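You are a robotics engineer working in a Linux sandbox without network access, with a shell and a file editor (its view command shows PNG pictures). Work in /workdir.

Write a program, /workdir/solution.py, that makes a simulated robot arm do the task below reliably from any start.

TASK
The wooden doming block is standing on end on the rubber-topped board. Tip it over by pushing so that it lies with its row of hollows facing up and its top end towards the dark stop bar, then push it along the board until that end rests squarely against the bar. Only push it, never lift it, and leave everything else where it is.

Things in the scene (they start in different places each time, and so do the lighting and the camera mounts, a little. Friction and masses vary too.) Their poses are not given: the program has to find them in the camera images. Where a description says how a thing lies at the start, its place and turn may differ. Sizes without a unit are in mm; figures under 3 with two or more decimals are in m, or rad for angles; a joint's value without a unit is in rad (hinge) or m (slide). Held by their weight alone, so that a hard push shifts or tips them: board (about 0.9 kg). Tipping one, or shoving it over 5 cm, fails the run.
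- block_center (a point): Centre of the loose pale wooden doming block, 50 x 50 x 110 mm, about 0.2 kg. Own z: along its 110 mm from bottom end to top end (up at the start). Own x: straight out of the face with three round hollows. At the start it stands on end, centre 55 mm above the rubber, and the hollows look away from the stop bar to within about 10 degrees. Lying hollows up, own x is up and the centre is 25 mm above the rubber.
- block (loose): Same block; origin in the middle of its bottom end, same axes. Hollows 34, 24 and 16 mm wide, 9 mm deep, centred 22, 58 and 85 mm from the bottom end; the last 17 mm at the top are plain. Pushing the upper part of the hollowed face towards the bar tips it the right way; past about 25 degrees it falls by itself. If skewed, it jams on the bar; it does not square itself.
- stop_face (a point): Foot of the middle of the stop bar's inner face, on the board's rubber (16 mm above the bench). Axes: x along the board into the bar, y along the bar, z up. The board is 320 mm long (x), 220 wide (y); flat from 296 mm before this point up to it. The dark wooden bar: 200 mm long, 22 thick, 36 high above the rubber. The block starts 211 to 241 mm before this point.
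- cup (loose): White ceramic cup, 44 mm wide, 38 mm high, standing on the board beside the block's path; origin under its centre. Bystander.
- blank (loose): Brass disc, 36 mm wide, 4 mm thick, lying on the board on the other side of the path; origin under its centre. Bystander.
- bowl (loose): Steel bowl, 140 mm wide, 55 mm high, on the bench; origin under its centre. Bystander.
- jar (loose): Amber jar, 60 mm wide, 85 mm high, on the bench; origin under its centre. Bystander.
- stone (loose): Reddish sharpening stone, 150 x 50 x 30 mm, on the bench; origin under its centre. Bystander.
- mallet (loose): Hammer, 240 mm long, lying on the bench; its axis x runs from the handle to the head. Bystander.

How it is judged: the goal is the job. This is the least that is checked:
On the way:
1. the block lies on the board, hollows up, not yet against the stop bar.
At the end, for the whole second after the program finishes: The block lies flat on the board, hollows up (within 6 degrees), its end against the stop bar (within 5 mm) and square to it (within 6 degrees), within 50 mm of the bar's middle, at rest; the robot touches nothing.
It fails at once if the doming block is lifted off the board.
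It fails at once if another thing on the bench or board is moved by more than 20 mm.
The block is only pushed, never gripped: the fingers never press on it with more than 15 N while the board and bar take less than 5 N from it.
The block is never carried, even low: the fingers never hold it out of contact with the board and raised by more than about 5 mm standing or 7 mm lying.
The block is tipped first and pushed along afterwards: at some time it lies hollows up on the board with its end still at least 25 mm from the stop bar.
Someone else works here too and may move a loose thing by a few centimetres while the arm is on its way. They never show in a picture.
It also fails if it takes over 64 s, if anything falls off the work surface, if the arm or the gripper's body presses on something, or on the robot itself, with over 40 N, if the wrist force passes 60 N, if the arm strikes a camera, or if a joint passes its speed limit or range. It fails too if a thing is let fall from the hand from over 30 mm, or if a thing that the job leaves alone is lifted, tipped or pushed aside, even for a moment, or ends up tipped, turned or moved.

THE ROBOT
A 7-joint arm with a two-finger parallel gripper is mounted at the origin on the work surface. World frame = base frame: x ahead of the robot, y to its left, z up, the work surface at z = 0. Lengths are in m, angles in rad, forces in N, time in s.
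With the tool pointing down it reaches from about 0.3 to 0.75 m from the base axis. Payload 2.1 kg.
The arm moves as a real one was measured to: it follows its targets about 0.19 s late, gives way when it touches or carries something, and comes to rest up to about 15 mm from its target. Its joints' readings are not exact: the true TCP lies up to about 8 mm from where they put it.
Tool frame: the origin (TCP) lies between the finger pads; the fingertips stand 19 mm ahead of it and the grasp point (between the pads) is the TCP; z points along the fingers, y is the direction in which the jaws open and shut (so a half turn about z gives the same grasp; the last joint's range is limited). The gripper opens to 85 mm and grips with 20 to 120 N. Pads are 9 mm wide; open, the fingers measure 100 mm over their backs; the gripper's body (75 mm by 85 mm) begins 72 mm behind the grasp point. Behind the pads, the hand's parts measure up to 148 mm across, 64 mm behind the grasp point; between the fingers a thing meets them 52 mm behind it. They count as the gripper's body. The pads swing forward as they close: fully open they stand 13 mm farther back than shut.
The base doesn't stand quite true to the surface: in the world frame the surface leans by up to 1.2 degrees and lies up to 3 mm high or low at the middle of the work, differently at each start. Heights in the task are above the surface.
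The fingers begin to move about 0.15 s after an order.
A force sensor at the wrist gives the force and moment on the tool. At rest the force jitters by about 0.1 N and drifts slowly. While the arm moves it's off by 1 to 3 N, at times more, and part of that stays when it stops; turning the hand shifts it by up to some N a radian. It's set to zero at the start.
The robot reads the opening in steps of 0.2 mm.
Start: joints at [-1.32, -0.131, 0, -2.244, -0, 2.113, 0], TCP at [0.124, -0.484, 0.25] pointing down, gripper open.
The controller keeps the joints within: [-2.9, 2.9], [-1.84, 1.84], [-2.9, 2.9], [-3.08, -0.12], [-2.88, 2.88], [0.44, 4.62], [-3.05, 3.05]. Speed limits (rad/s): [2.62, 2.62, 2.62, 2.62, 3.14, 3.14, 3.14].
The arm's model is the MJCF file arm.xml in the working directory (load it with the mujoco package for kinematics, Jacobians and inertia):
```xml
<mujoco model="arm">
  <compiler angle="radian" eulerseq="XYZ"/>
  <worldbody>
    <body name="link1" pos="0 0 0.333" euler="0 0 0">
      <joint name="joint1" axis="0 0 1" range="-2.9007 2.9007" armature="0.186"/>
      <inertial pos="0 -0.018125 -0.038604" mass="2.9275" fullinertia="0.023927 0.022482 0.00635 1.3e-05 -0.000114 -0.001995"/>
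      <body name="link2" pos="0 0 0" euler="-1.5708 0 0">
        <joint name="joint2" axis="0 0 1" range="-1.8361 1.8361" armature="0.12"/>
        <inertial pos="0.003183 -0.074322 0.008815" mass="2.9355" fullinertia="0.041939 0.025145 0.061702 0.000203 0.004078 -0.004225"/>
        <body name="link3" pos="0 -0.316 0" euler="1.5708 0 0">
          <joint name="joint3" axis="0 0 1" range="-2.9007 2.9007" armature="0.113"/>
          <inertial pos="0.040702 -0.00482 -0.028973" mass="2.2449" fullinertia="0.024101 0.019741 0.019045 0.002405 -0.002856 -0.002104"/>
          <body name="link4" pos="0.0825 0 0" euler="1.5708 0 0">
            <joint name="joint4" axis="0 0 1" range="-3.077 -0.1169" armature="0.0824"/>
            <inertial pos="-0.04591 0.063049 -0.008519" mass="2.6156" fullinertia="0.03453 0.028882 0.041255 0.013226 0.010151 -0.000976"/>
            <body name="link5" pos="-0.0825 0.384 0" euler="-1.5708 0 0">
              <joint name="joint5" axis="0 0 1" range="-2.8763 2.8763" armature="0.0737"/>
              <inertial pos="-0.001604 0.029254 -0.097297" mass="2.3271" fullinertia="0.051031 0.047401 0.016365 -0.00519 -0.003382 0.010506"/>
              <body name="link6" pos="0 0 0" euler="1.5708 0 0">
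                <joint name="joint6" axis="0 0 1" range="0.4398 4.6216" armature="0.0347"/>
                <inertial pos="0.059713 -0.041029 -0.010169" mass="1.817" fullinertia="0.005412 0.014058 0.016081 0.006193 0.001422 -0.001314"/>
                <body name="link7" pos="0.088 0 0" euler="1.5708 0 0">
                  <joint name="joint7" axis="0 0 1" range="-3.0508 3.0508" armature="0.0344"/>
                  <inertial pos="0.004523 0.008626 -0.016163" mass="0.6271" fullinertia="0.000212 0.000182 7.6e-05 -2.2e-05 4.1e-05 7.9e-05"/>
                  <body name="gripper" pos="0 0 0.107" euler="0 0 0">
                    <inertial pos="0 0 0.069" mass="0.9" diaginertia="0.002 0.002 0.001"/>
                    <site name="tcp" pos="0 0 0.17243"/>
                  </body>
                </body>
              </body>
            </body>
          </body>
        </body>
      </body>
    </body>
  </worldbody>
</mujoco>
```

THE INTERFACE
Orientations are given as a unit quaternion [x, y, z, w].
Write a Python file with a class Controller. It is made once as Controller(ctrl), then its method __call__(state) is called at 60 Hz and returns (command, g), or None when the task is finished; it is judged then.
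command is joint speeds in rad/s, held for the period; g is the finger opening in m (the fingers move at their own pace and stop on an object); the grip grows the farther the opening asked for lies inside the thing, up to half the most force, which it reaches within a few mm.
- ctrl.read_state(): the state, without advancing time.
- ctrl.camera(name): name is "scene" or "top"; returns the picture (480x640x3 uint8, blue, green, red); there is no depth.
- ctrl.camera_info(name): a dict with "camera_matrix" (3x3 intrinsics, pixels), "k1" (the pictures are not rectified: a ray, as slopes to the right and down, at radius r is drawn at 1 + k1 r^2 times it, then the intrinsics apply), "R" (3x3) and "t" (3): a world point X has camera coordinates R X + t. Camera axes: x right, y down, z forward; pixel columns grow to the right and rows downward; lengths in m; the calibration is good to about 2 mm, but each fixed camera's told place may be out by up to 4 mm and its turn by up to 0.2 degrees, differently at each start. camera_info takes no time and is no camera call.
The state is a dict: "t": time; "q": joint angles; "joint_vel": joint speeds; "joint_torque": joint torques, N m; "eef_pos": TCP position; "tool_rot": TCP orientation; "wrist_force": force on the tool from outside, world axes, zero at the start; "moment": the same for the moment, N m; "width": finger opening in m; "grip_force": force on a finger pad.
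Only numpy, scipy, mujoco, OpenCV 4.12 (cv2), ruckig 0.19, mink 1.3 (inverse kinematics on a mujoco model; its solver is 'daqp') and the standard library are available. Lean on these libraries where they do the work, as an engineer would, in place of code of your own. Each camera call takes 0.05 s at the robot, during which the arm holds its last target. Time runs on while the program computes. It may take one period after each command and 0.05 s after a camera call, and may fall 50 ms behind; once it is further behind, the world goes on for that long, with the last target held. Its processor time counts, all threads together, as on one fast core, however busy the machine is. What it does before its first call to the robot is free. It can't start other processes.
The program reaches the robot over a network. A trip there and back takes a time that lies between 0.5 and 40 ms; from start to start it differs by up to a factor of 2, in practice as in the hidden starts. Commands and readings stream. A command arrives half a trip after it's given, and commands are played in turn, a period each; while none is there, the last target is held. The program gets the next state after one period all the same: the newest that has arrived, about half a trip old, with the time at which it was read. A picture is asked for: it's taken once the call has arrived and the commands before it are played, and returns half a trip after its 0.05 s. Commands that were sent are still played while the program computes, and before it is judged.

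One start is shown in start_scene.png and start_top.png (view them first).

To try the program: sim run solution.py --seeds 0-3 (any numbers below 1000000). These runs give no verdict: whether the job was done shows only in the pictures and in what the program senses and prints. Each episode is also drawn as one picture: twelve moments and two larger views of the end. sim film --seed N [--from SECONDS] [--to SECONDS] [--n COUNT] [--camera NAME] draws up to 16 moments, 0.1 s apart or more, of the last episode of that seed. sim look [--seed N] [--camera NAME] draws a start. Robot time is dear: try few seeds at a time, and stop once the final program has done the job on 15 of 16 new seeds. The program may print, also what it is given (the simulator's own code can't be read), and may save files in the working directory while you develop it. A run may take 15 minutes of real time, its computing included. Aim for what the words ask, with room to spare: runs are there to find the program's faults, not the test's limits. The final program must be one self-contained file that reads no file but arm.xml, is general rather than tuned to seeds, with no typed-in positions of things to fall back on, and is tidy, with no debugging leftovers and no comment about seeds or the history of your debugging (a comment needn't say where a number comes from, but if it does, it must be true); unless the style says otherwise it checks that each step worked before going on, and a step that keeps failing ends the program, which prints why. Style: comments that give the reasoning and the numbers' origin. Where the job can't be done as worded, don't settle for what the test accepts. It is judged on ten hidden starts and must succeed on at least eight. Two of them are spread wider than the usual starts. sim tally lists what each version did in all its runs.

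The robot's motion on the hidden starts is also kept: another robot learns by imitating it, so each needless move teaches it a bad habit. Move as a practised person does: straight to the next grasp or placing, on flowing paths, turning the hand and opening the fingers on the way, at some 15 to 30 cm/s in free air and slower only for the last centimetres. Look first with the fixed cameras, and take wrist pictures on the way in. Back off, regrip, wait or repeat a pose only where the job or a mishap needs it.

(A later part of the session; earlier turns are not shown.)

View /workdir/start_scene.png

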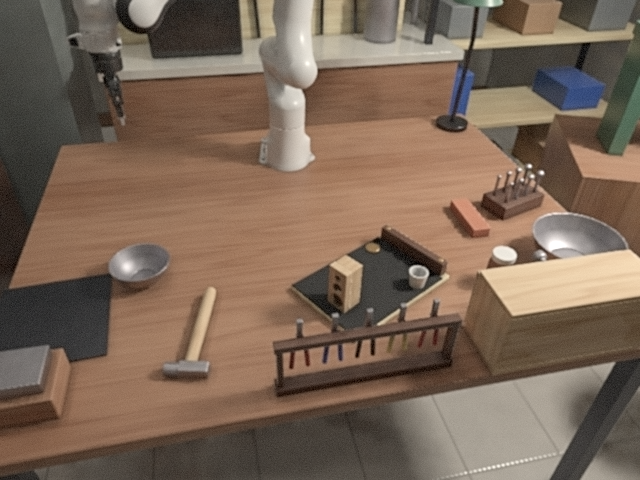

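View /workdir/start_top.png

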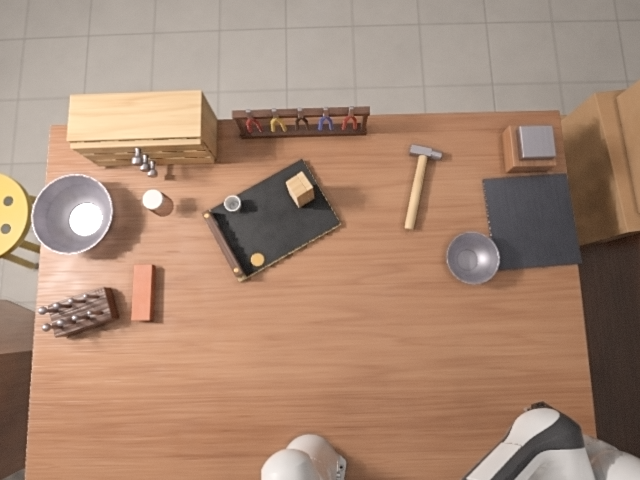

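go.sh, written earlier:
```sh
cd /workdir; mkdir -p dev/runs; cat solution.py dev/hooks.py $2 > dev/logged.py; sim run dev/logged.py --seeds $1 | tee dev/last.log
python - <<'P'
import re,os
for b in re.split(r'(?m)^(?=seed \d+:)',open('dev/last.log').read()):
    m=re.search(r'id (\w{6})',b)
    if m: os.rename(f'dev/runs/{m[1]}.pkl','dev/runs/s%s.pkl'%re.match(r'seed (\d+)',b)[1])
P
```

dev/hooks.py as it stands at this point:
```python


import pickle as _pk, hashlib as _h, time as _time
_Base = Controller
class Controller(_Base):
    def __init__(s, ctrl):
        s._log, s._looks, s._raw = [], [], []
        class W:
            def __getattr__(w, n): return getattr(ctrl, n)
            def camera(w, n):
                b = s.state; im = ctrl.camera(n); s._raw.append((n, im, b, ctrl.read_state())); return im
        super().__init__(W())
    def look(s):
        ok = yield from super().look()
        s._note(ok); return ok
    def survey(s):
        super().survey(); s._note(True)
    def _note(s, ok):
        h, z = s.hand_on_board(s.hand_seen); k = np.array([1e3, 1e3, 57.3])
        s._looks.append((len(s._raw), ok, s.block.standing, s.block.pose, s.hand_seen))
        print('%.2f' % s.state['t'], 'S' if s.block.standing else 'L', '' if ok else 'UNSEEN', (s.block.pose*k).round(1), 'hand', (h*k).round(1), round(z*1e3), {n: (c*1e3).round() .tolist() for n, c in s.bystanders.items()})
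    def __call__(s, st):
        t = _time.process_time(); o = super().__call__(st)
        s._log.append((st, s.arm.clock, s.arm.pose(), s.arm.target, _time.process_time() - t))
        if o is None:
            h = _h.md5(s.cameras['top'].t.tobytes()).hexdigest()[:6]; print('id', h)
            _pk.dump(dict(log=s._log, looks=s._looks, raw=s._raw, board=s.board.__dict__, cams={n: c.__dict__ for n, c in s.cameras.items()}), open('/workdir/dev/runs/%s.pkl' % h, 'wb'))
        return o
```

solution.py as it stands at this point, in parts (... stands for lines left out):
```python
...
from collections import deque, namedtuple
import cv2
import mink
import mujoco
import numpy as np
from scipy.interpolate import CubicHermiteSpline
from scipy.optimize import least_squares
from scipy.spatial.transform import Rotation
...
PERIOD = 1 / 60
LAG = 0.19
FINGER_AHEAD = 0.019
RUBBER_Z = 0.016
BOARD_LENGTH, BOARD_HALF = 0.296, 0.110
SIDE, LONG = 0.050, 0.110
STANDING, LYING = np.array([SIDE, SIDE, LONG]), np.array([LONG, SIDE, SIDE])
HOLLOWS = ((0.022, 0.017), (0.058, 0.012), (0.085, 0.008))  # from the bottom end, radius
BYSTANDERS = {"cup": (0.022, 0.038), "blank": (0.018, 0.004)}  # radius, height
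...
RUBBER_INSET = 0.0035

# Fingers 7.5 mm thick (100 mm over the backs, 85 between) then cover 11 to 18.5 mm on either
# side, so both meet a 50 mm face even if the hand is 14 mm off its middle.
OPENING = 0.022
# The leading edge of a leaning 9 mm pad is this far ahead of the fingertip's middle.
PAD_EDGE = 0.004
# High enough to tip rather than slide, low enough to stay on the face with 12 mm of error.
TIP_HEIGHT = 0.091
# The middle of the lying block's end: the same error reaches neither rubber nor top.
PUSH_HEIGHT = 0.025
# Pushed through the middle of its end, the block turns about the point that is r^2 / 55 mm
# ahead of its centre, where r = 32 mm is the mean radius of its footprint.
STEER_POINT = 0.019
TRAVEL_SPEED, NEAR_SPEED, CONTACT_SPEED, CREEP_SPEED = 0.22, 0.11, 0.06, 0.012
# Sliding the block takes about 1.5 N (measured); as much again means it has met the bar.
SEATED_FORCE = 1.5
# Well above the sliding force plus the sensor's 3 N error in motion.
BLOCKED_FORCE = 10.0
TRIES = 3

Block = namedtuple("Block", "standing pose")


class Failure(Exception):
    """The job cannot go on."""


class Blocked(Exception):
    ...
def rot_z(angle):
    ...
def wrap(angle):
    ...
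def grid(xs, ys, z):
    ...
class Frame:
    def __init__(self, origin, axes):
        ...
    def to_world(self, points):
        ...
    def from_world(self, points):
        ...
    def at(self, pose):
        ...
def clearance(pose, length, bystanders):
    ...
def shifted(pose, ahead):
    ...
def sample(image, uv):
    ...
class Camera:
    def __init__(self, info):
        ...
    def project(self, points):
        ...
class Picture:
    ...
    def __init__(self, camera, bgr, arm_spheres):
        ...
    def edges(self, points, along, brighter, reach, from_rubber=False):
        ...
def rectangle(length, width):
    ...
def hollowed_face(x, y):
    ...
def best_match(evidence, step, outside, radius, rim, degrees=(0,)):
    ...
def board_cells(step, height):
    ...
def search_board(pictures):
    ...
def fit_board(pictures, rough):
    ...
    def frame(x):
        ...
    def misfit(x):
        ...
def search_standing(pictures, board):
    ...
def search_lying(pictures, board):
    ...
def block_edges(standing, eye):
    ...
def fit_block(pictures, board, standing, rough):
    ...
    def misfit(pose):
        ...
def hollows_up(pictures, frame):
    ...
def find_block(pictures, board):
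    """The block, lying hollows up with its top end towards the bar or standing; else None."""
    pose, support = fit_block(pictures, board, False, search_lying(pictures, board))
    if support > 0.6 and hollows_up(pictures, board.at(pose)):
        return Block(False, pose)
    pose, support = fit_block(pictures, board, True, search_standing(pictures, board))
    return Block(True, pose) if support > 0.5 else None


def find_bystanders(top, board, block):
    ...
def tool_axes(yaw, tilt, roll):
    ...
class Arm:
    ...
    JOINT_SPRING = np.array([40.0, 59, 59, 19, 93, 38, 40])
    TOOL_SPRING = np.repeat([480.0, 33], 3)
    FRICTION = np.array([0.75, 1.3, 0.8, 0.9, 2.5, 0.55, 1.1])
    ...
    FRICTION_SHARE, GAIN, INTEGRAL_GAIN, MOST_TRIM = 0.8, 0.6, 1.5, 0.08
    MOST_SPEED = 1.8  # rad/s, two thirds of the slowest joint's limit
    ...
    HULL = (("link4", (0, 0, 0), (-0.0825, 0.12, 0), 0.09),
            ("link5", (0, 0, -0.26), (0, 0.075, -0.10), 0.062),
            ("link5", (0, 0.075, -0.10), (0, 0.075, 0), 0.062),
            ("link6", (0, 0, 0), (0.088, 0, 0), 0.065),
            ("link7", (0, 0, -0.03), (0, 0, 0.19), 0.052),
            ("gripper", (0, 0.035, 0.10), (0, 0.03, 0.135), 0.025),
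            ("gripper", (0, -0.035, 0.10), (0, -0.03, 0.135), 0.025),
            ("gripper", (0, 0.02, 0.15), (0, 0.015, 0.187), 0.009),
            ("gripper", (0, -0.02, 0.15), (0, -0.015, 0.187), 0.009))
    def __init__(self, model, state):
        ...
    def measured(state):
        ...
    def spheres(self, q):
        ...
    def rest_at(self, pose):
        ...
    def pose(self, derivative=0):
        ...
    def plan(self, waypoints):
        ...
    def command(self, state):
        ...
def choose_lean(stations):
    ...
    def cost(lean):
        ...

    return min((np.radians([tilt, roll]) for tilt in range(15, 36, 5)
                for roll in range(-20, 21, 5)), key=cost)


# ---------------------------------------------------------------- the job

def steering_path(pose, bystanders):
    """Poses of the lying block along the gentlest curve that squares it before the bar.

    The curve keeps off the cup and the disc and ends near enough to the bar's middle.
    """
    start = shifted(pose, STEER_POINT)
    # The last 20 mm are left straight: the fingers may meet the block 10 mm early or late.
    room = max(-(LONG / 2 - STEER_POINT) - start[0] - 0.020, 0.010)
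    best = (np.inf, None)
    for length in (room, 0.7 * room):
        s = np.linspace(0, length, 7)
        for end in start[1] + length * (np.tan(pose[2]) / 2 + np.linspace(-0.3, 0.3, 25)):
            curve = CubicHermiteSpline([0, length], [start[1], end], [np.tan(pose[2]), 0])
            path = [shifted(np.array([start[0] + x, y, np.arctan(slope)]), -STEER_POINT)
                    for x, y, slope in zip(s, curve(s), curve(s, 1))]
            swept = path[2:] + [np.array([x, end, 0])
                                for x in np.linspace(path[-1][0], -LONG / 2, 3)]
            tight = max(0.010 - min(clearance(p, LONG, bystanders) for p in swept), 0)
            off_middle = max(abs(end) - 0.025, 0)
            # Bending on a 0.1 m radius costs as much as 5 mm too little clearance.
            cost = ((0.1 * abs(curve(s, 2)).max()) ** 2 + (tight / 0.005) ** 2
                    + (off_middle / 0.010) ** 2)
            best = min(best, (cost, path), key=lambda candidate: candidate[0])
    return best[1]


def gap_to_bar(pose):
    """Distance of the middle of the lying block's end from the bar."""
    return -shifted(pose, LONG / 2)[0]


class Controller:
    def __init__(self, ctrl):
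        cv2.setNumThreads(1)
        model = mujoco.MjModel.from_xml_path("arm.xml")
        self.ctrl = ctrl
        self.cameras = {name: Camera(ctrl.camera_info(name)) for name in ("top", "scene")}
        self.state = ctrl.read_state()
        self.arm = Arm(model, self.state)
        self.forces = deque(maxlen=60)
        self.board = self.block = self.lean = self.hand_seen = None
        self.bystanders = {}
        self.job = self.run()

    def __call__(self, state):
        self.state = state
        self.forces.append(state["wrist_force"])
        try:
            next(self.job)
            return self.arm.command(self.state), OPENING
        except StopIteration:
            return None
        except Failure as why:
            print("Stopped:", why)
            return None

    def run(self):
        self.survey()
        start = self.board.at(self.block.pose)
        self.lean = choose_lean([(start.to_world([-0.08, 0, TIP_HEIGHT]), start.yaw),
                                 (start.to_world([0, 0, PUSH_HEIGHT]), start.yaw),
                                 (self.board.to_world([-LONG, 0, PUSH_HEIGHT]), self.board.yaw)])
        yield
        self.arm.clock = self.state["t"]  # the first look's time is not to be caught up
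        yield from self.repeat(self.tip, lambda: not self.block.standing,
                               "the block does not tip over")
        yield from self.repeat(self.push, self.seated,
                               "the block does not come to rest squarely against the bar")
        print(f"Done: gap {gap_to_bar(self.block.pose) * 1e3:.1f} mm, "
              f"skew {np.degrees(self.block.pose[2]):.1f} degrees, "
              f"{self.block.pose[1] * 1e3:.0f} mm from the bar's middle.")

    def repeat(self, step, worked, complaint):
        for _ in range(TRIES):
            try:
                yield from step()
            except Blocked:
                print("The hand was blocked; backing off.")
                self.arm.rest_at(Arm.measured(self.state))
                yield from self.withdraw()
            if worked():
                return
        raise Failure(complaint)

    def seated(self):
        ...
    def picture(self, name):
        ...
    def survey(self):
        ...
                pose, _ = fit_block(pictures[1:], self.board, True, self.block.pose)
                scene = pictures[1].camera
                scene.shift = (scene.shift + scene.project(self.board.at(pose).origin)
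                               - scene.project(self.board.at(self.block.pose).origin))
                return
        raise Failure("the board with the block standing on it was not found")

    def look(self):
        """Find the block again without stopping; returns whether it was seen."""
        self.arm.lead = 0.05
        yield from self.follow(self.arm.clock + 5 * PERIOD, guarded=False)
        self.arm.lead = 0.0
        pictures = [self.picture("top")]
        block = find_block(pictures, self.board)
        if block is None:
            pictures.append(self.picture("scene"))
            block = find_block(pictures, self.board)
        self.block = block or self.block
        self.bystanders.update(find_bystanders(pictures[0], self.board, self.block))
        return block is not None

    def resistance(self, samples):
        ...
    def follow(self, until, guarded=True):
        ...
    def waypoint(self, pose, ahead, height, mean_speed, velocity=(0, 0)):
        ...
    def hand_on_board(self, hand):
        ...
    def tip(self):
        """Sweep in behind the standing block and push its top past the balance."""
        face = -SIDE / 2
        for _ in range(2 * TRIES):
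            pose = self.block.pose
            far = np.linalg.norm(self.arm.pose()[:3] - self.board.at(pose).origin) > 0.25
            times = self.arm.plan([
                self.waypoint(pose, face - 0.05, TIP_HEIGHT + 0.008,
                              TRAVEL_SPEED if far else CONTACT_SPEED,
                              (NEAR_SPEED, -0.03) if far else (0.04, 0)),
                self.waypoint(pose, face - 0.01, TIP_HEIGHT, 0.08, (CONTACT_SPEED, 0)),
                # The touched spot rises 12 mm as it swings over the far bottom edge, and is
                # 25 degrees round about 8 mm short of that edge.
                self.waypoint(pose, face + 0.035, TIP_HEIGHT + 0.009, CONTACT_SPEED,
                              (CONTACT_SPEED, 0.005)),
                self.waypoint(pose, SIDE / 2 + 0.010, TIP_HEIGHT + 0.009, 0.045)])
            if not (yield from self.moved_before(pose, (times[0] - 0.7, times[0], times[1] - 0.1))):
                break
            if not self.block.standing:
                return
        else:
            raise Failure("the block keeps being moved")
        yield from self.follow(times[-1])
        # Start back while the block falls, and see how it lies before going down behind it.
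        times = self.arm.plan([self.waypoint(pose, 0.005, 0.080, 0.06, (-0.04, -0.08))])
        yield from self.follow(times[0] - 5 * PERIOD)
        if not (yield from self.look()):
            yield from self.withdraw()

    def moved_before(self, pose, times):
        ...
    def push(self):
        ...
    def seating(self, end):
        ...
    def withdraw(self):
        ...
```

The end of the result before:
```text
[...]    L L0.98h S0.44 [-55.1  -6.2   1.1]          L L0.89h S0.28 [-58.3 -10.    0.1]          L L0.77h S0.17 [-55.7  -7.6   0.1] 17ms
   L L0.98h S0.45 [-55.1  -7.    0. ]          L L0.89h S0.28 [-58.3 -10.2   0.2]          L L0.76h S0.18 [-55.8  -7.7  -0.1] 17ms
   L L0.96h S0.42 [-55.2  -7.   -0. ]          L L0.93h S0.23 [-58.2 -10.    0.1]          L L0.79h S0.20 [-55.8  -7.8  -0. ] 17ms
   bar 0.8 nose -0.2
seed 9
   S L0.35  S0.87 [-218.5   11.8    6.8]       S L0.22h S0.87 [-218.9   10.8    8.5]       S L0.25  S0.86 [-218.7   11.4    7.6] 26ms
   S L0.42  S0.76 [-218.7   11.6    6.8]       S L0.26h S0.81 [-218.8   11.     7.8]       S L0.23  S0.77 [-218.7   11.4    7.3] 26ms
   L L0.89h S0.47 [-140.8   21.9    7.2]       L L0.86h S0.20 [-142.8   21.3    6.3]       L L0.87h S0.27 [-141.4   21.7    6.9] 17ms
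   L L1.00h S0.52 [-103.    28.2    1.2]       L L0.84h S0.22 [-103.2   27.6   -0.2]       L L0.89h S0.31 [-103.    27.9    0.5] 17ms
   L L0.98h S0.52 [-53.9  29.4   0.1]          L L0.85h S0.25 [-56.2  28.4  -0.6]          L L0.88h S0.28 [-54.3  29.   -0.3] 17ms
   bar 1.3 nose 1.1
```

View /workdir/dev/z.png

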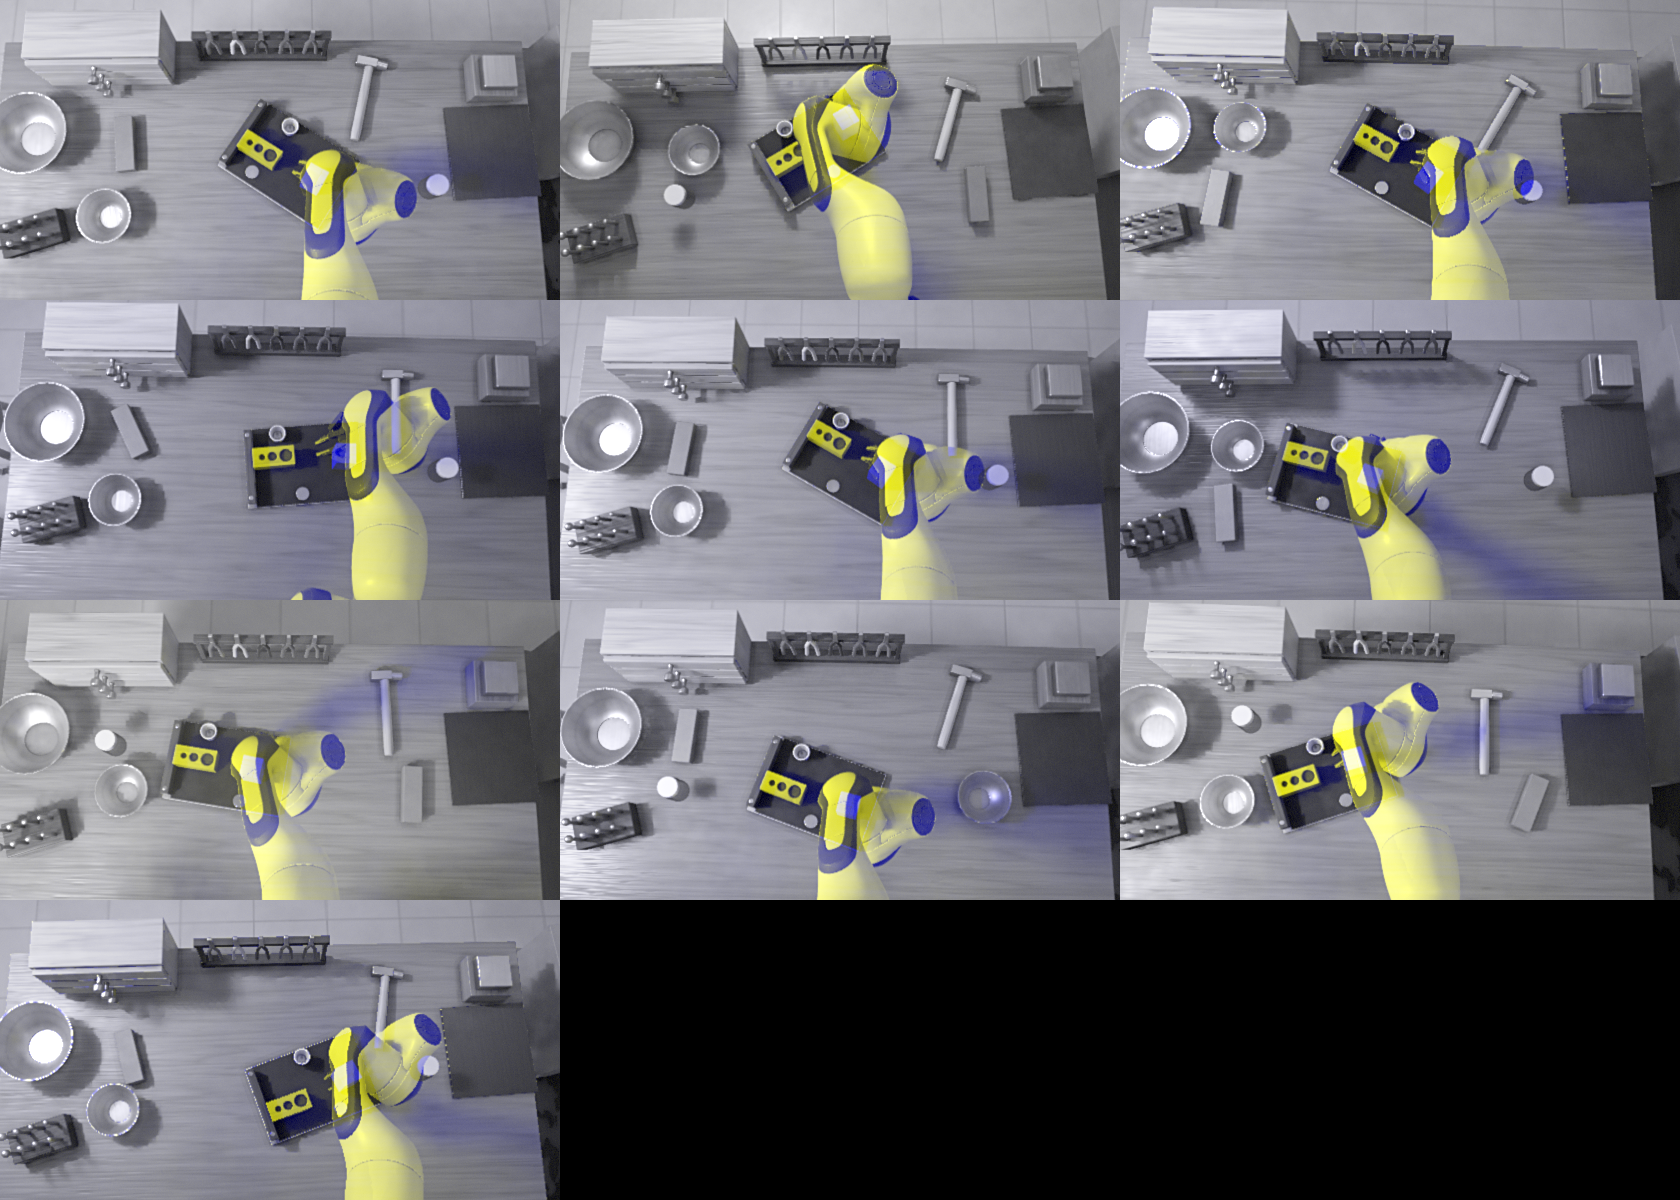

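```bash
cd /workdir; python - <<'E'
s=open('solution.py').read()
s=s.replace("if support > 0.6 and hollows_up","if support > 0.5 and hollows_up").replace("Block(True, pose) if support > 0.5","Block(True, pose) if support > 0.6")
a=s.index("# High enough to tip");b=s.index("Block = namedtuple")
s=s[:a]+'''# Measured: a block riding on both fingertips points this far to the right of the hand.
FINGER_SKEW = np.radians(1.8)
# High enough to tip rather than slide, low enough to stay on the face with 15 mm of error.
TIP_HEIGHT = 0.090
# Low enough to slide the standing block, and on the land between its two large hollows.
AIM_HEIGHT = 0.040
# The middle of the lying block's end: the same error reaches neither the rubber nor the top.
PUSH_HEIGHT = 0.025
# Pushed through the middle of its end, the block turns about the point that is r^2 / 55 mm
# ahead of its centre, where r = 32 mm is the mean radius of its footprint.
STEER_POINT = 0.019
# The last stretch is pushed straight, since the fingers may meet the block 10 mm late.
STRAIGHT = 0.020

TRAVEL_SPEED, NEAR_SPEED, CONTACT_SPEED, CREEP_SPEED = 0.22, 0.11, 0.06, 0.012
# Sliding the block takes about 1.5 N (measured); as much again means it has met the bar.
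SLIDING_FORCE = 1.5
# Well above the sliding force plus the sensor's 3 N error in motion.
BLOCKED_FORCE = 10.0
TRIES = 3

'''+s[b:]
a=s.index("def steering_path");b=s.index("class Controller")
s=s[:a]+'''def gap_to_bar(pose):
    """Distance of the middle of the lying block's end from the bar."""
    return -shifted(pose, LONG / 2)[0]


def fall_margin(pose, bystanders):
    """Room to spare if the standing block is tipped: beside the bystanders, and in the lane.

    It falls over its far bottom edge along its own axis. From 45 mm off the middle its end can
    just be steered to within the 50 mm the task allows.
    """
    landed = shifted(pose, (SIDE + LONG) / 2)
    return min(clearance(landed, LONG, bystanders), 0.045 - abs(shifted(landed, LONG / 2)[1]))


def safe_heading(pose, bystanders):
    """The standing block's own yaw if its fall is clear, else the nearest one that is."""
    if fall_margin(pose, bystanders) > 0.004:  # landings were within 3 mm of the forecast
        return pose[2]
    return max(np.radians(np.arange(-20, 21)), key=lambda yaw: (
        min(fall_margin(np.r_[pose[:2], yaw], bystanders), 0.018), -abs(yaw - pose[2])))


def steering_path(pose, bystanders):
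    """Poses of the lying block along the gentlest curve that squares it before the bar.

    The curve keeps off the cup and the disc and ends near enough to the bar's middle.
    """
    start = shifted(pose, STEER_POINT)
    room = max(gap_to_bar(pose) - STRAIGHT, 0.012)
    ahead = np.linspace(0, room, max(int(room / 0.009), 2) + 1)
    candidates = []
    for length in (room, 0.7 * room):
        s = np.minimum(ahead, length)
        for end in start[1] + length * (np.tan(pose[2]) / 2 + np.linspace(-0.24, 0.24, 17)):
            curve = CubicHermiteSpline([0, length], [start[1], end], [np.tan(pose[2]), 0])
            path = [shifted(np.array([start[0] + x, y, np.arctan(slope)]), -STEER_POINT)
                    for x, y, slope in zip(ahead, curve(s), curve(s, 1))]
            swept = path[2::2] + [np.array([-LONG / 2, end, 0])]
            tight = max(0.014 - min(clearance(p, LONG, bystanders) for p in swept), 0)
            off_middle = max(abs(end) - 0.025, 0)
            # Bending on an 80 mm radius asks the pads for a side force of a quarter of the
            # push; that weighs as much as 4 mm too little clearance.
            bend = abs(curve([0, length], 2)).max()
            cost = (0.08 * bend) ** 2 + (tight / 0.004) ** 2 + (off_middle / 0.010) ** 2
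            candidates.append((cost, path))
    return min(candidates, key=lambda candidate: candidate[0])[1]


'''+s[b:]
a=s.index("    def look(self)")
s=s[:a]+'''    def look(self, expect_standing):
        """Find the block again without stopping; returns whether it was seen."""
        self.arm.lead = 0.05
        yield from self.follow(self.arm.clock + LOOK_AHEAD, guarded=False)
        self.arm.lead = 0.0
        pictures = [self.picture("top")]
        block = find_block(pictures, self.board)
        if block is None or block.standing != expect_standing:
            pictures.append(self.picture("scene"))
            block = find_block(pictures, self.board)
        self.block = block or self.block
        self.bystanders.update(find_bystanders(pictures[0], self.board, self.block))
        return block is not None

    def resistance(self, samples):
        """Force against pushing towards the bar, as the median of the latest samples."""
        return -np.median(np.array(self.forces)[-samples:] @ self.board.axes[:, 0])

    # ------------------------------------------------------------ moving

    def follow(self, until, guarded=True):
        while self.arm.clock < until:
            if guarded and np.linalg.norm(np.mean(list(self.forces)[-3:], 0)) > BLOCKED_FORCE:
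                raise Blocked
            yield

    def follow_to_bar(self, until, force):
        while self.arm.clock < until + LAG and self.resistance(5) < force:
            yield

    def waypoint(self, pose, ahead, height, mean_speed, velocity=(0, 0)):
        """Fingertips' leading edge `ahead` of a pose on the board; velocity is (ahead, up)."""
        frame = self.board.at(pose)
        point = frame.to_world([ahead - PAD_EDGE, 0, height])
        return (np.r_[point, frame.yaw + FINGER_SKEW, self.lean],
                np.r_[frame.axes @ [velocity[0], 0, velocity[1]], 0, 0, 0], mean_speed)

    def hand_on_board(self, hand):
        """A hand pose as (x, y, yaw) of the fingertips' leading edge, and their height."""
        x, y, z = self.board.from_world(hand[:3])
        yaw = wrap(hand[3] - FINGER_SKEW - self.board.yaw)
        return shifted(np.array([x, y, yaw]), PAD_EDGE), z

    def withdraw(self, expect_standing, height=0.075):
        """Back off level, so as not to drag the block up, then rise and look at the result."""
        pose, now = self.hand_on_board(self.arm.pose())
        times = self.arm.plan([self.waypoint(pose, -0.020, now + 0.003, 0.06, (-0.11, 0.05)),
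                               self.waypoint(pose, -0.060, max(height, now), NEAR_SPEED)])
        yield from self.follow(times[-1], guarded=False)
        for _ in range(TRIES):
            if (yield from self.look(expect_standing)):
                return
        raise Failure("the block is neither standing nor lying hollows up on the board")

    # ------------------------------------------------------------ tipping

    def tip(self):
        """Sweep in behind the standing block and push its top past the balance."""
        for _ in range(2 * TRIES):
            pose = self.block.pose
            heading = safe_heading(pose, self.bystanders)
            if abs(heading - pose[2]) > np.radians(1.5):
                yield from self.aim(heading)
            # The touched spot rises 13 mm as it swings over the far bottom edge. The block is
            # past its balance 8 mm before that edge, so the stroke has 16 mm to spare.
            elif (yield from self.stroke(pose, TIP_HEIGHT - 0.002, [
                    self.waypoint(pose, 0.008, TIP_HEIGHT + 0.010, CONTACT_SPEED,
                                  (CONTACT_SPEED, 0.005)),
                    self.waypoint(pose, SIDE / 2 + 0.008, TIP_HEIGHT + 0.010, 0.045)])):
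                # Start back while the block falls; see how it lies before going down behind it.
                times = self.arm.plan([self.waypoint(pose, 0.004, 0.080, 0.07, (-0.05, -0.10))])
                yield from self.follow(times[0] - LOOK_AHEAD)
                if not (yield from self.look(False)):
                    yield from self.withdraw(False)
                return
            if not self.block.standing:
                return
        raise Failure("the block does not stay where it can be tipped safely")

    def aim(self, heading):
        """Turn the standing block to `heading` by a short, low push with both fingertips."""
        print("The block would fall too far to one side; turning it first.")
        pose = np.r_[self.block.pose[:2], heading]
        push = self.waypoint(pose, -SIDE / 2 + 0.012, AIM_HEIGHT, 0.03)
        if (yield from self.stroke(pose, AIM_HEIGHT, [push])):
            yield from self.withdraw(True, TIP_HEIGHT)

    def stroke(self, pose, height, waypoints):
        """Run in square to the hollowed face at `height`, then go on through the waypoints.

        Looks three times on the way in. Returns False at once if the plan no longer suits.
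        """
        planned_for = self.block.pose
        heading = safe_heading(planned_for, self.bystanders)
        run_in = -SIDE / 2 - 0.05
        distance = np.linalg.norm(self.waypoint(pose, run_in, height, 0)[0][:3]
                                  - self.arm.pose()[:3])
        speed = np.clip(1.2 * distance, 0.04, TRAVEL_SPEED)
        entry = min(speed, NEAR_SPEED)
        times = self.arm.plan([
            self.waypoint(pose, run_in, height + 0.008, speed, (entry, -0.3 * entry)),
            self.waypoint(pose, -SIDE / 2 - 0.008, height, (entry + CONTACT_SPEED) / 2,
                          (CONTACT_SPEED, 0.008))] + waypoints)
        for time in (times[0] - 0.7, times[0], times[1] - 0.1):
            if time - LOOK_AHEAD > self.arm.clock:
                yield from self.follow(time - LOOK_AHEAD)
                yield from self.look(True)
                change = self.block.pose - planned_for
                crowded = (heading == planned_for[2] and fall_margin(planned_for, self.bystanders)
                           < 0 and safe_heading(planned_for, self.bystanders) != heading)
                # Smaller changes are within what the two fingertips tolerate.
                if (not self.block.standing or crowded
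                        or np.hypot(*change[:2]) > 0.008 or abs(change[2]) > 0.12):
                    print("Something was moved; planning again.")
                    return False
        yield from self.follow(times[-1])
        return True

    # ------------------------------------------------------------ pushing

    def push(self):
        """Go down behind the lying block and bring it squarely up to the bar."""
        if self.block.standing:
            raise Failure("the block is standing again")
        pose = self.block.pose
        down = self.waypoint(pose, -LONG / 2 - 0.024, PUSH_HEIGHT + 0.018, 0.10, (0, -0.08))
        yield from (self.slide if gap_to_bar(pose) > STRAIGHT else self.nudge)(pose, down)
        yield from self.withdraw(False)

    def slide(self, pose, down):
        """Steer the block square on the way, and creep the last millimetres to the bar."""
        rear, speed = -LONG / 2, 0.055
        path = steering_path(pose, self.bystanders)
        hands = np.array([self.waypoint(p, rear, PUSH_HEIGHT, 0)[0] for p in path])
        steps = np.gradient(np.c_[hands[:, :3], np.unwrap(hands[:, 3]), hands[:, 4:]], axis=0)
        waypoints = [down, self.waypoint(pose, rear - 0.006, PUSH_HEIGHT, 0.065, (speed, 0))]
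        waypoints += [(hand, speed * step / np.linalg.norm(step[:3]), speed)
                      for hand, step in zip(hands[1:-1], steps[1:-1])]
        waypoints.append(self.waypoint(path[-1], rear, PUSH_HEIGHT, 0.05, (0.045, 0)))
        end = np.array([-LONG, path[-1][1], 0])
        times = self.arm.plan(waypoints + self.seating(end))
        yield from self.follow(times[len(waypoints) - 1] - LOOK_AHEAD - 0.1)

        # The block now rides on the fingers, so one picture tells where the hand must be for
        # the block to be seated, free of the errors of both the cameras and the joints.
        if (yield from self.look(False)):
            miss = self.hand_on_board(self.hand_seen)[0] - shifted(self.block.pose, rear)
            if self.block.standing or np.hypot(*miss[:2]) > 0.022 or abs(miss[2]) > 0.2:
                print("The block is not following the fingers; backing off.")
                return
            end += [miss[0], -(LONG / 2 + STEER_POINT) * miss[2], miss[2]]
            times = self.arm.plan(self.seating(end))
        yield from self.follow(times[-2])
        yield from self.follow_to_bar(times[-1], self.resistance(45) + SLIDING_FORCE)

    def seating(self, end):
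        """Waypoints that creep from 3 mm before the hand's expected end to 6 mm past it."""
        creep_from = max(-0.003, self.hand_on_board(self.arm.pose())[0][0] - end[0] + 0.002)
        return [self.waypoint(end, creep_from, PUSH_HEIGHT, 0.033, (CREEP_SPEED, 0)),
                self.waypoint(end, creep_from + 0.009, PUSH_HEIGHT, 0.8 * CREEP_SPEED)]

    def nudge(self, pose, down):
        """With no room left to steer: creep up to the bar, then swing the tail into line."""
        print("The block is not yet seated; nudging it.")
        rear = -LONG / 2
        times = self.arm.plan([
            down, self.waypoint(pose, rear - 0.010, PUSH_HEIGHT, 0.04, (CREEP_SPEED, 0)),
            self.waypoint(pose, rear + gap_to_bar(pose) + 0.012, PUSH_HEIGHT, CREEP_SPEED)])
        yield from self.follow(times[1] + LAG)
        yield from self.follow_to_bar(times[2], self.resistance(15) + 2.3 * SLIDING_FORCE)
        # The block turns about its leading corner, so its tail also gains a little on the bar.
        nose = shifted(self.hand_on_board(self.arm.pose())[0], LONG)
        nose[0] += SIDE / 2 * abs(np.sin(pose[2]))
        nose[2] = 0
        times = self.arm.plan([self.waypoint(nose, -LONG, PUSH_HEIGHT, 1.5 * CREEP_SPEED)])
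        yield from self.follow(times[0] + LAG)
'''
s=s.replace("TRIES = 3\n","# A look starts this long before its picture, to get the path ahead of the hold.\nLOOK_AHEAD = 5 * PERIOD\nTRIES = 3\n")
s=s.replace("yield from self.withdraw()\n            if worked","yield from self.withdraw(self.block.standing)\n            if worked")
open('solution.py','w').write(s)
for f in('dev/hooks.py','dev/extra.py'):
    t=open(f).read().replace("look(s)","look(s, st)").replace(".look()",".look(st)");open(f,'w').write(t)
t=open('dev/hooks.py').read()
t=t.replace("    def survey(s):",'''    def seating(s, end):
        s._end = end.copy(); return super().seating(end)
    def follow_to_bar(s, until, force):
        yield from super().follow_to_bar(until, force)
        print('%.2f' % s.state['t'], 'bar felt' if s.resistance(5) >= force else 'NOT FELT', 'hand-end %.1f' % ((s.hand_on_board(Arm.measured(s.state))[0][0] - getattr(s, '_end', [0])[0])*1e3), 'force %.1f' % force, 'lean', np.degrees(s.lean).round())
    def survey(s):''').replace("_Base = Controller","np.set_printoptions(suppress=True)\n_Base = Controller")
t=t.replace("{n: (c*1e3).round() .tolist() for n, c in s.bystanders.items()}","'clr %.0f' % (1e3*min(1, fall_margin(s.block.pose, s.bystanders) if s.block.standing else clearance(s.block.pose, LONG, s.bystanders))), len(s.bystanders)")
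open('dev/hooks.py','w').write(t)
E
OMP_NUM_THREADS=1 python dev/mock.py | grep -v Done | cut -c1-110; bash dev/go.sh 5,10-14 | grep -v -e drawn -e ' id '
```

```text
0.44 0.18 45 T 10.2 lean [15. 20.] err [8.98 2.51 2.98] vmax 0.34 margin [1.58 1.09 2.1  0.12 1.91 1.44 0.98] 
0.44 0.18 135 T 10.8 lean [35.  0.] err [8.31 5.93 5.3 ] vmax 0.34 margin [1.58 1.04 2.28 0.78 2.57 1.09 2.35]
0.44 -0.18 45 T 8.8 lean [35.  0.] err [5.26 4.69 5.96] vmax 0.33 margin [1.58 1.58 2.52 0.49 1.83 1.55 2.11] 
0.44 -0.18 135 T 9.8 lean [20.  0.] err [13.48  5.81  6.67] vmax 0.34 margin [1.58 0.98 2.54 0.83 2.75 1.14 2.
0.44 0 45 T 9.5 lean [20. 15.] err [5.62 4.29 4.1 ] vmax 0.37 margin [1.58 1.46 2.36 0.27 2.07 1.57 1.39] qd 1
0.66 0.18 135 T 11.5 lean [ 15. -20.] err [12.64 14.73 25.  ] vmax 0.34 margin [1.58 0.53 2.37 0.3  2.63 1.2  
0.66 0 130 T 11.0 lean [ 15. -20.] err [20.55 10.44 28.58] vmax 0.34 margin [1.58 0.53 2.41 0.28 2.59 1.14 2.6
0.64 -0.14 125 T 10.6 lean [ 15. -20.] err [29.13 12.38 31.34] vmax 0.34 margin [1.58 0.53 2.47 0.28 2.59 1.1 
0.66 0.18 45 T 10.7 lean [35.  0.] err [6.36 4.86 4.22] vmax 0.31 margin [1.58 1.22 2.18 0.32 1.26 1.5  1.44] 
0.66 -0.18 45 T 9.6 lean [35.  0.] err [4.46 5.06 4.82] vmax 0.36 margin [1.58 1.14 2.57 0.83 2.03 1.54 1.71] 
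0.642 0.025 121 T 10.9 lean [ 15. -20.] err [10.24  7.64  5.74] vmax 0.34 margin [1.58 0.87 2.37 0.83 2.5  1.4
seed 5: ran (11.21 s, 0.17 s of it while the program computed)
  peaks (forces smoothed over 0.04 s; joint_speed as a share of its limit): {'wrist_N': 4.84, 'joint_speed': 0.2}
  printed:
    0.12 S  [-239.1   -2.7   -7.6] hand [-835.   260.4   27.5] 223 clr 10 2
    2.30 S  [-239.3   -2.7   -7.4] hand [-483.    76.     1.8] 141 clr 10 2
    3.00 S  [-239.1   -2.6   -7.2] hand [-335.3   13.6   -6.8] 102 clr 10 2
    3.41 S  [-239.2   -2.6   -7.5] hand [-292.2    4.8   -7.7] 90 clr 12 2
    5.29 L  [-158.7  -13.9   -8.1] hand [-224.    -6.8   -8. ] 93 clr 13 2
    7.67 L  [-89.1 -18.9  -0.3] hand [-144.   -18.8    0.1] 26 clr 12 2
    8.82 bar felt hand-end 0.5 force 4.7 lean [35.  0.]
    9.86 L  [-54.  -19.    0.1] hand [-162.4  -25.4   -0. ] 73 clr 19 2
    Done: gap -1.0 mm, skew 0.1 degrees, -19 mm from the bar's middle.
seed 10: ran (10.22 s, 0.18 s of it while the program computed)
  peaks (forces smoothed over 0.04 s; joint_speed as a share of its limit): {'wrist_N': 3.89, 'joint_speed': 0.21}
  printed:
    0.12 S  [-225.3  -10.6    6.3] hand [-624.2  224.4   36.9] 214 clr 34 2
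    1.52 S  [-225.3  -10.6    6.4] hand [-467.2   84.7   20.6] 155 clr 34 2
    2.23 S  [-225.3  -10.6    6.3] hand [-321.   -14.1    7.6] 101 clr 34 2
    2.62 S  [-225.4  -10.6    6.1] hand [-278.1  -20.9    6.3] 88 clr 34 2
    4.50 L  [-146.8   -2.8    5.4] hand [-208.7   -7.3    5.9] 96 clr 32 2
    6.65 L  [-85.6   4.2   0.7] hand [-143.5    0.4    1.2] 24 clr 35 2
    7.83 bar felt hand-end 0.0 force 2.1 lean [35.  0.]
    8.86 L  [-54.8   6.   -0.1] hand [-167.    -2.6    0.1] 74 clr 33 2
    Done: gap -0.2 mm, skew -0.1 degrees, 6 mm from the bar's middle.
seed 11: ran (10.44 s, 0.18 s of it while the program computed)
  peaks (forces smoothed over 0.04 s; joint_speed as a share of its limit): {'wrist_N': 5.57, 'joint_speed': 0.27}
  printed:
    0.12 S  [-236.4   14.4   -7.2] hand [-689.3  123.    44.7] 211 clr 38 2
    1.47 S  [-236.4   14.5   -7.1] hand [-511.6   70.7   18.4] 155 clr 37 2
    2.18 S  [-236.5   14.3   -7.1] hand [-331.6   29.1   -5.3] 102 clr 38 2
    2.58 S  [-236.5   14.5   -7. ] hand [-288.5   21.7   -7.6] 90 clr 37 2
    4.47 L  [-157.7    5.2   -6.9] hand [-220.3   10.9   -7.8] 94 clr 37 2
    6.82 L  [-92.8  -1.2  -1.6] hand [-143.3   -0.9   -1.3] 25 clr 31 2
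    8.05 bar felt hand-end -1.2 force 4.0 lean [35.  0.]
    9.08 L  [-55.7  -1.4   0.2] hand [-159.4  -10.3    0.2] 73 clr 32 2
    Done: gap 0.7 mm, skew 0.2 degrees, -1 mm from the bar's middle.
seed 12: ran (10.89 s, 0.18 s of it while the program computed)
  peaks (forces smoothed over 0.04 s; joint_speed as a share of its limit): {'wrist_N': 6.64, 'joint_speed': 0.22}
  printed:
    0.12 S  [-230.5   -7.8   -6.2] hand [-736.1  285.1   34.8] 215 clr 23 2
    2.04 S  [-230.5   -7.8   -6.3] hand [-467.3   90.7    6.9] 143 clr 22 2
    2.73 S  [-230.5   -7.8   -6.3] hand [-324.1    6.9   -5.4] 101 clr 22 2
    3.13 S  [-230.6   -7.7   -6.3] hand [-283.    -4.1   -6.4] 90 clr 22 2
    5.02 L  [-152.6  -16.6   -6.7] hand [-215.5   -9.4   -6.5] 94 clr 30 2
    7.28 L  [-89.6 -21.5   1.9] hand [-145.9  -22.     2. ] 26 clr 13 2
    8.50 bar felt hand-end 0.1 force 4.9 lean [35.  0.]
    9.53 L  [-54.9 -20.5  -0. ] hand [-163.   -24.4   -0.6] 75 clr 10 2
    Done: gap -0.1 mm, skew -0.0 degrees, -21 mm from the bar's middle.
seed 13: ran (11.03 s, 0.12 s of it while the program computed)
  peaks (forces smoothed over 0.04 s; joint_speed as a share of its limit): {'wrist_N': 6.03, 'joint_speed': 0.26}
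  printed:
    0.13 S  [-237.9   13.4   -8.7] hand [-821.4  186.9   29. ] 215 clr 31 2
    2.12 S  [-237.9   13.4   -8.8] hand [-490.4   75.9    2.8] 142 clr 31 2
    2.83 S  [-237.8   13.4   -8.9] hand [-331.3   31.1   -7.9] 102 clr 33 2
    3.22 S  [-237.9   13.3   -9. ] hand [-291.    22.8   -8.9] 90 clr 31 2
    5.11 L  [-160.1    1.4   -8.7] hand [-221.6    8.2   -9.2] 94 clr 31 2
    7.49 L  [-86.5  -7.4  -0.8] hand [-144.1   -6.    -1.6] 25 clr 21 2
    8.69 bar felt hand-end 1.1 force 3.1 lean [35.  0.]
    9.72 L  [-54.   -7.8  -0.3] hand [-163.6  -12.4   -1. ] 73 clr 21 2
    Done: gap -1.0 mm, skew -0.3 degrees, -8 mm from the bar's middle.
seed 14: ran (11.03 s, 0.12 s of it while the program computed)
  peaks (forces smoothed over 0.04 s; joint_speed as a share of its limit): {'wrist_N': 5.41, 'joint_speed': 0.37}
  printed:
    0.12 S  [-221.7    1.7    3.7] hand [-437.1  618.4  -12.3] 210 clr 27 2
    2.57 S  [-221.7    1.7    3.6] hand [-370.4  128.3    0. ] 133 clr 27 2
    3.27 S  [-221.7    1.7    3.7] hand [-312.5    2.     3.5] 96 clr 29 2
    3.68 S  [-221.7    1.7    3.8] hand [-281.    -7.9    3.5] 84 clr 29 2
    5.57 L  [-144.3    5.6    3.4] hand [-203.6    4.2    3.3] 96 clr 30 2
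    7.66 L  [-81.6  12.6   1.8] hand [-143.6    7.5    0.9] 23 clr 29 2
    8.69 bar felt hand-end 0.3 force 2.3 lean [35.  0.]
    9.72 L  [-55.5  15.1  -0.1] hand [-170.     8.3   -1.4] 73 clr 26 2
    Done: gap 0.5 mm, skew -0.1 degrees, 15 mm from the bar's middle.
6 run
```

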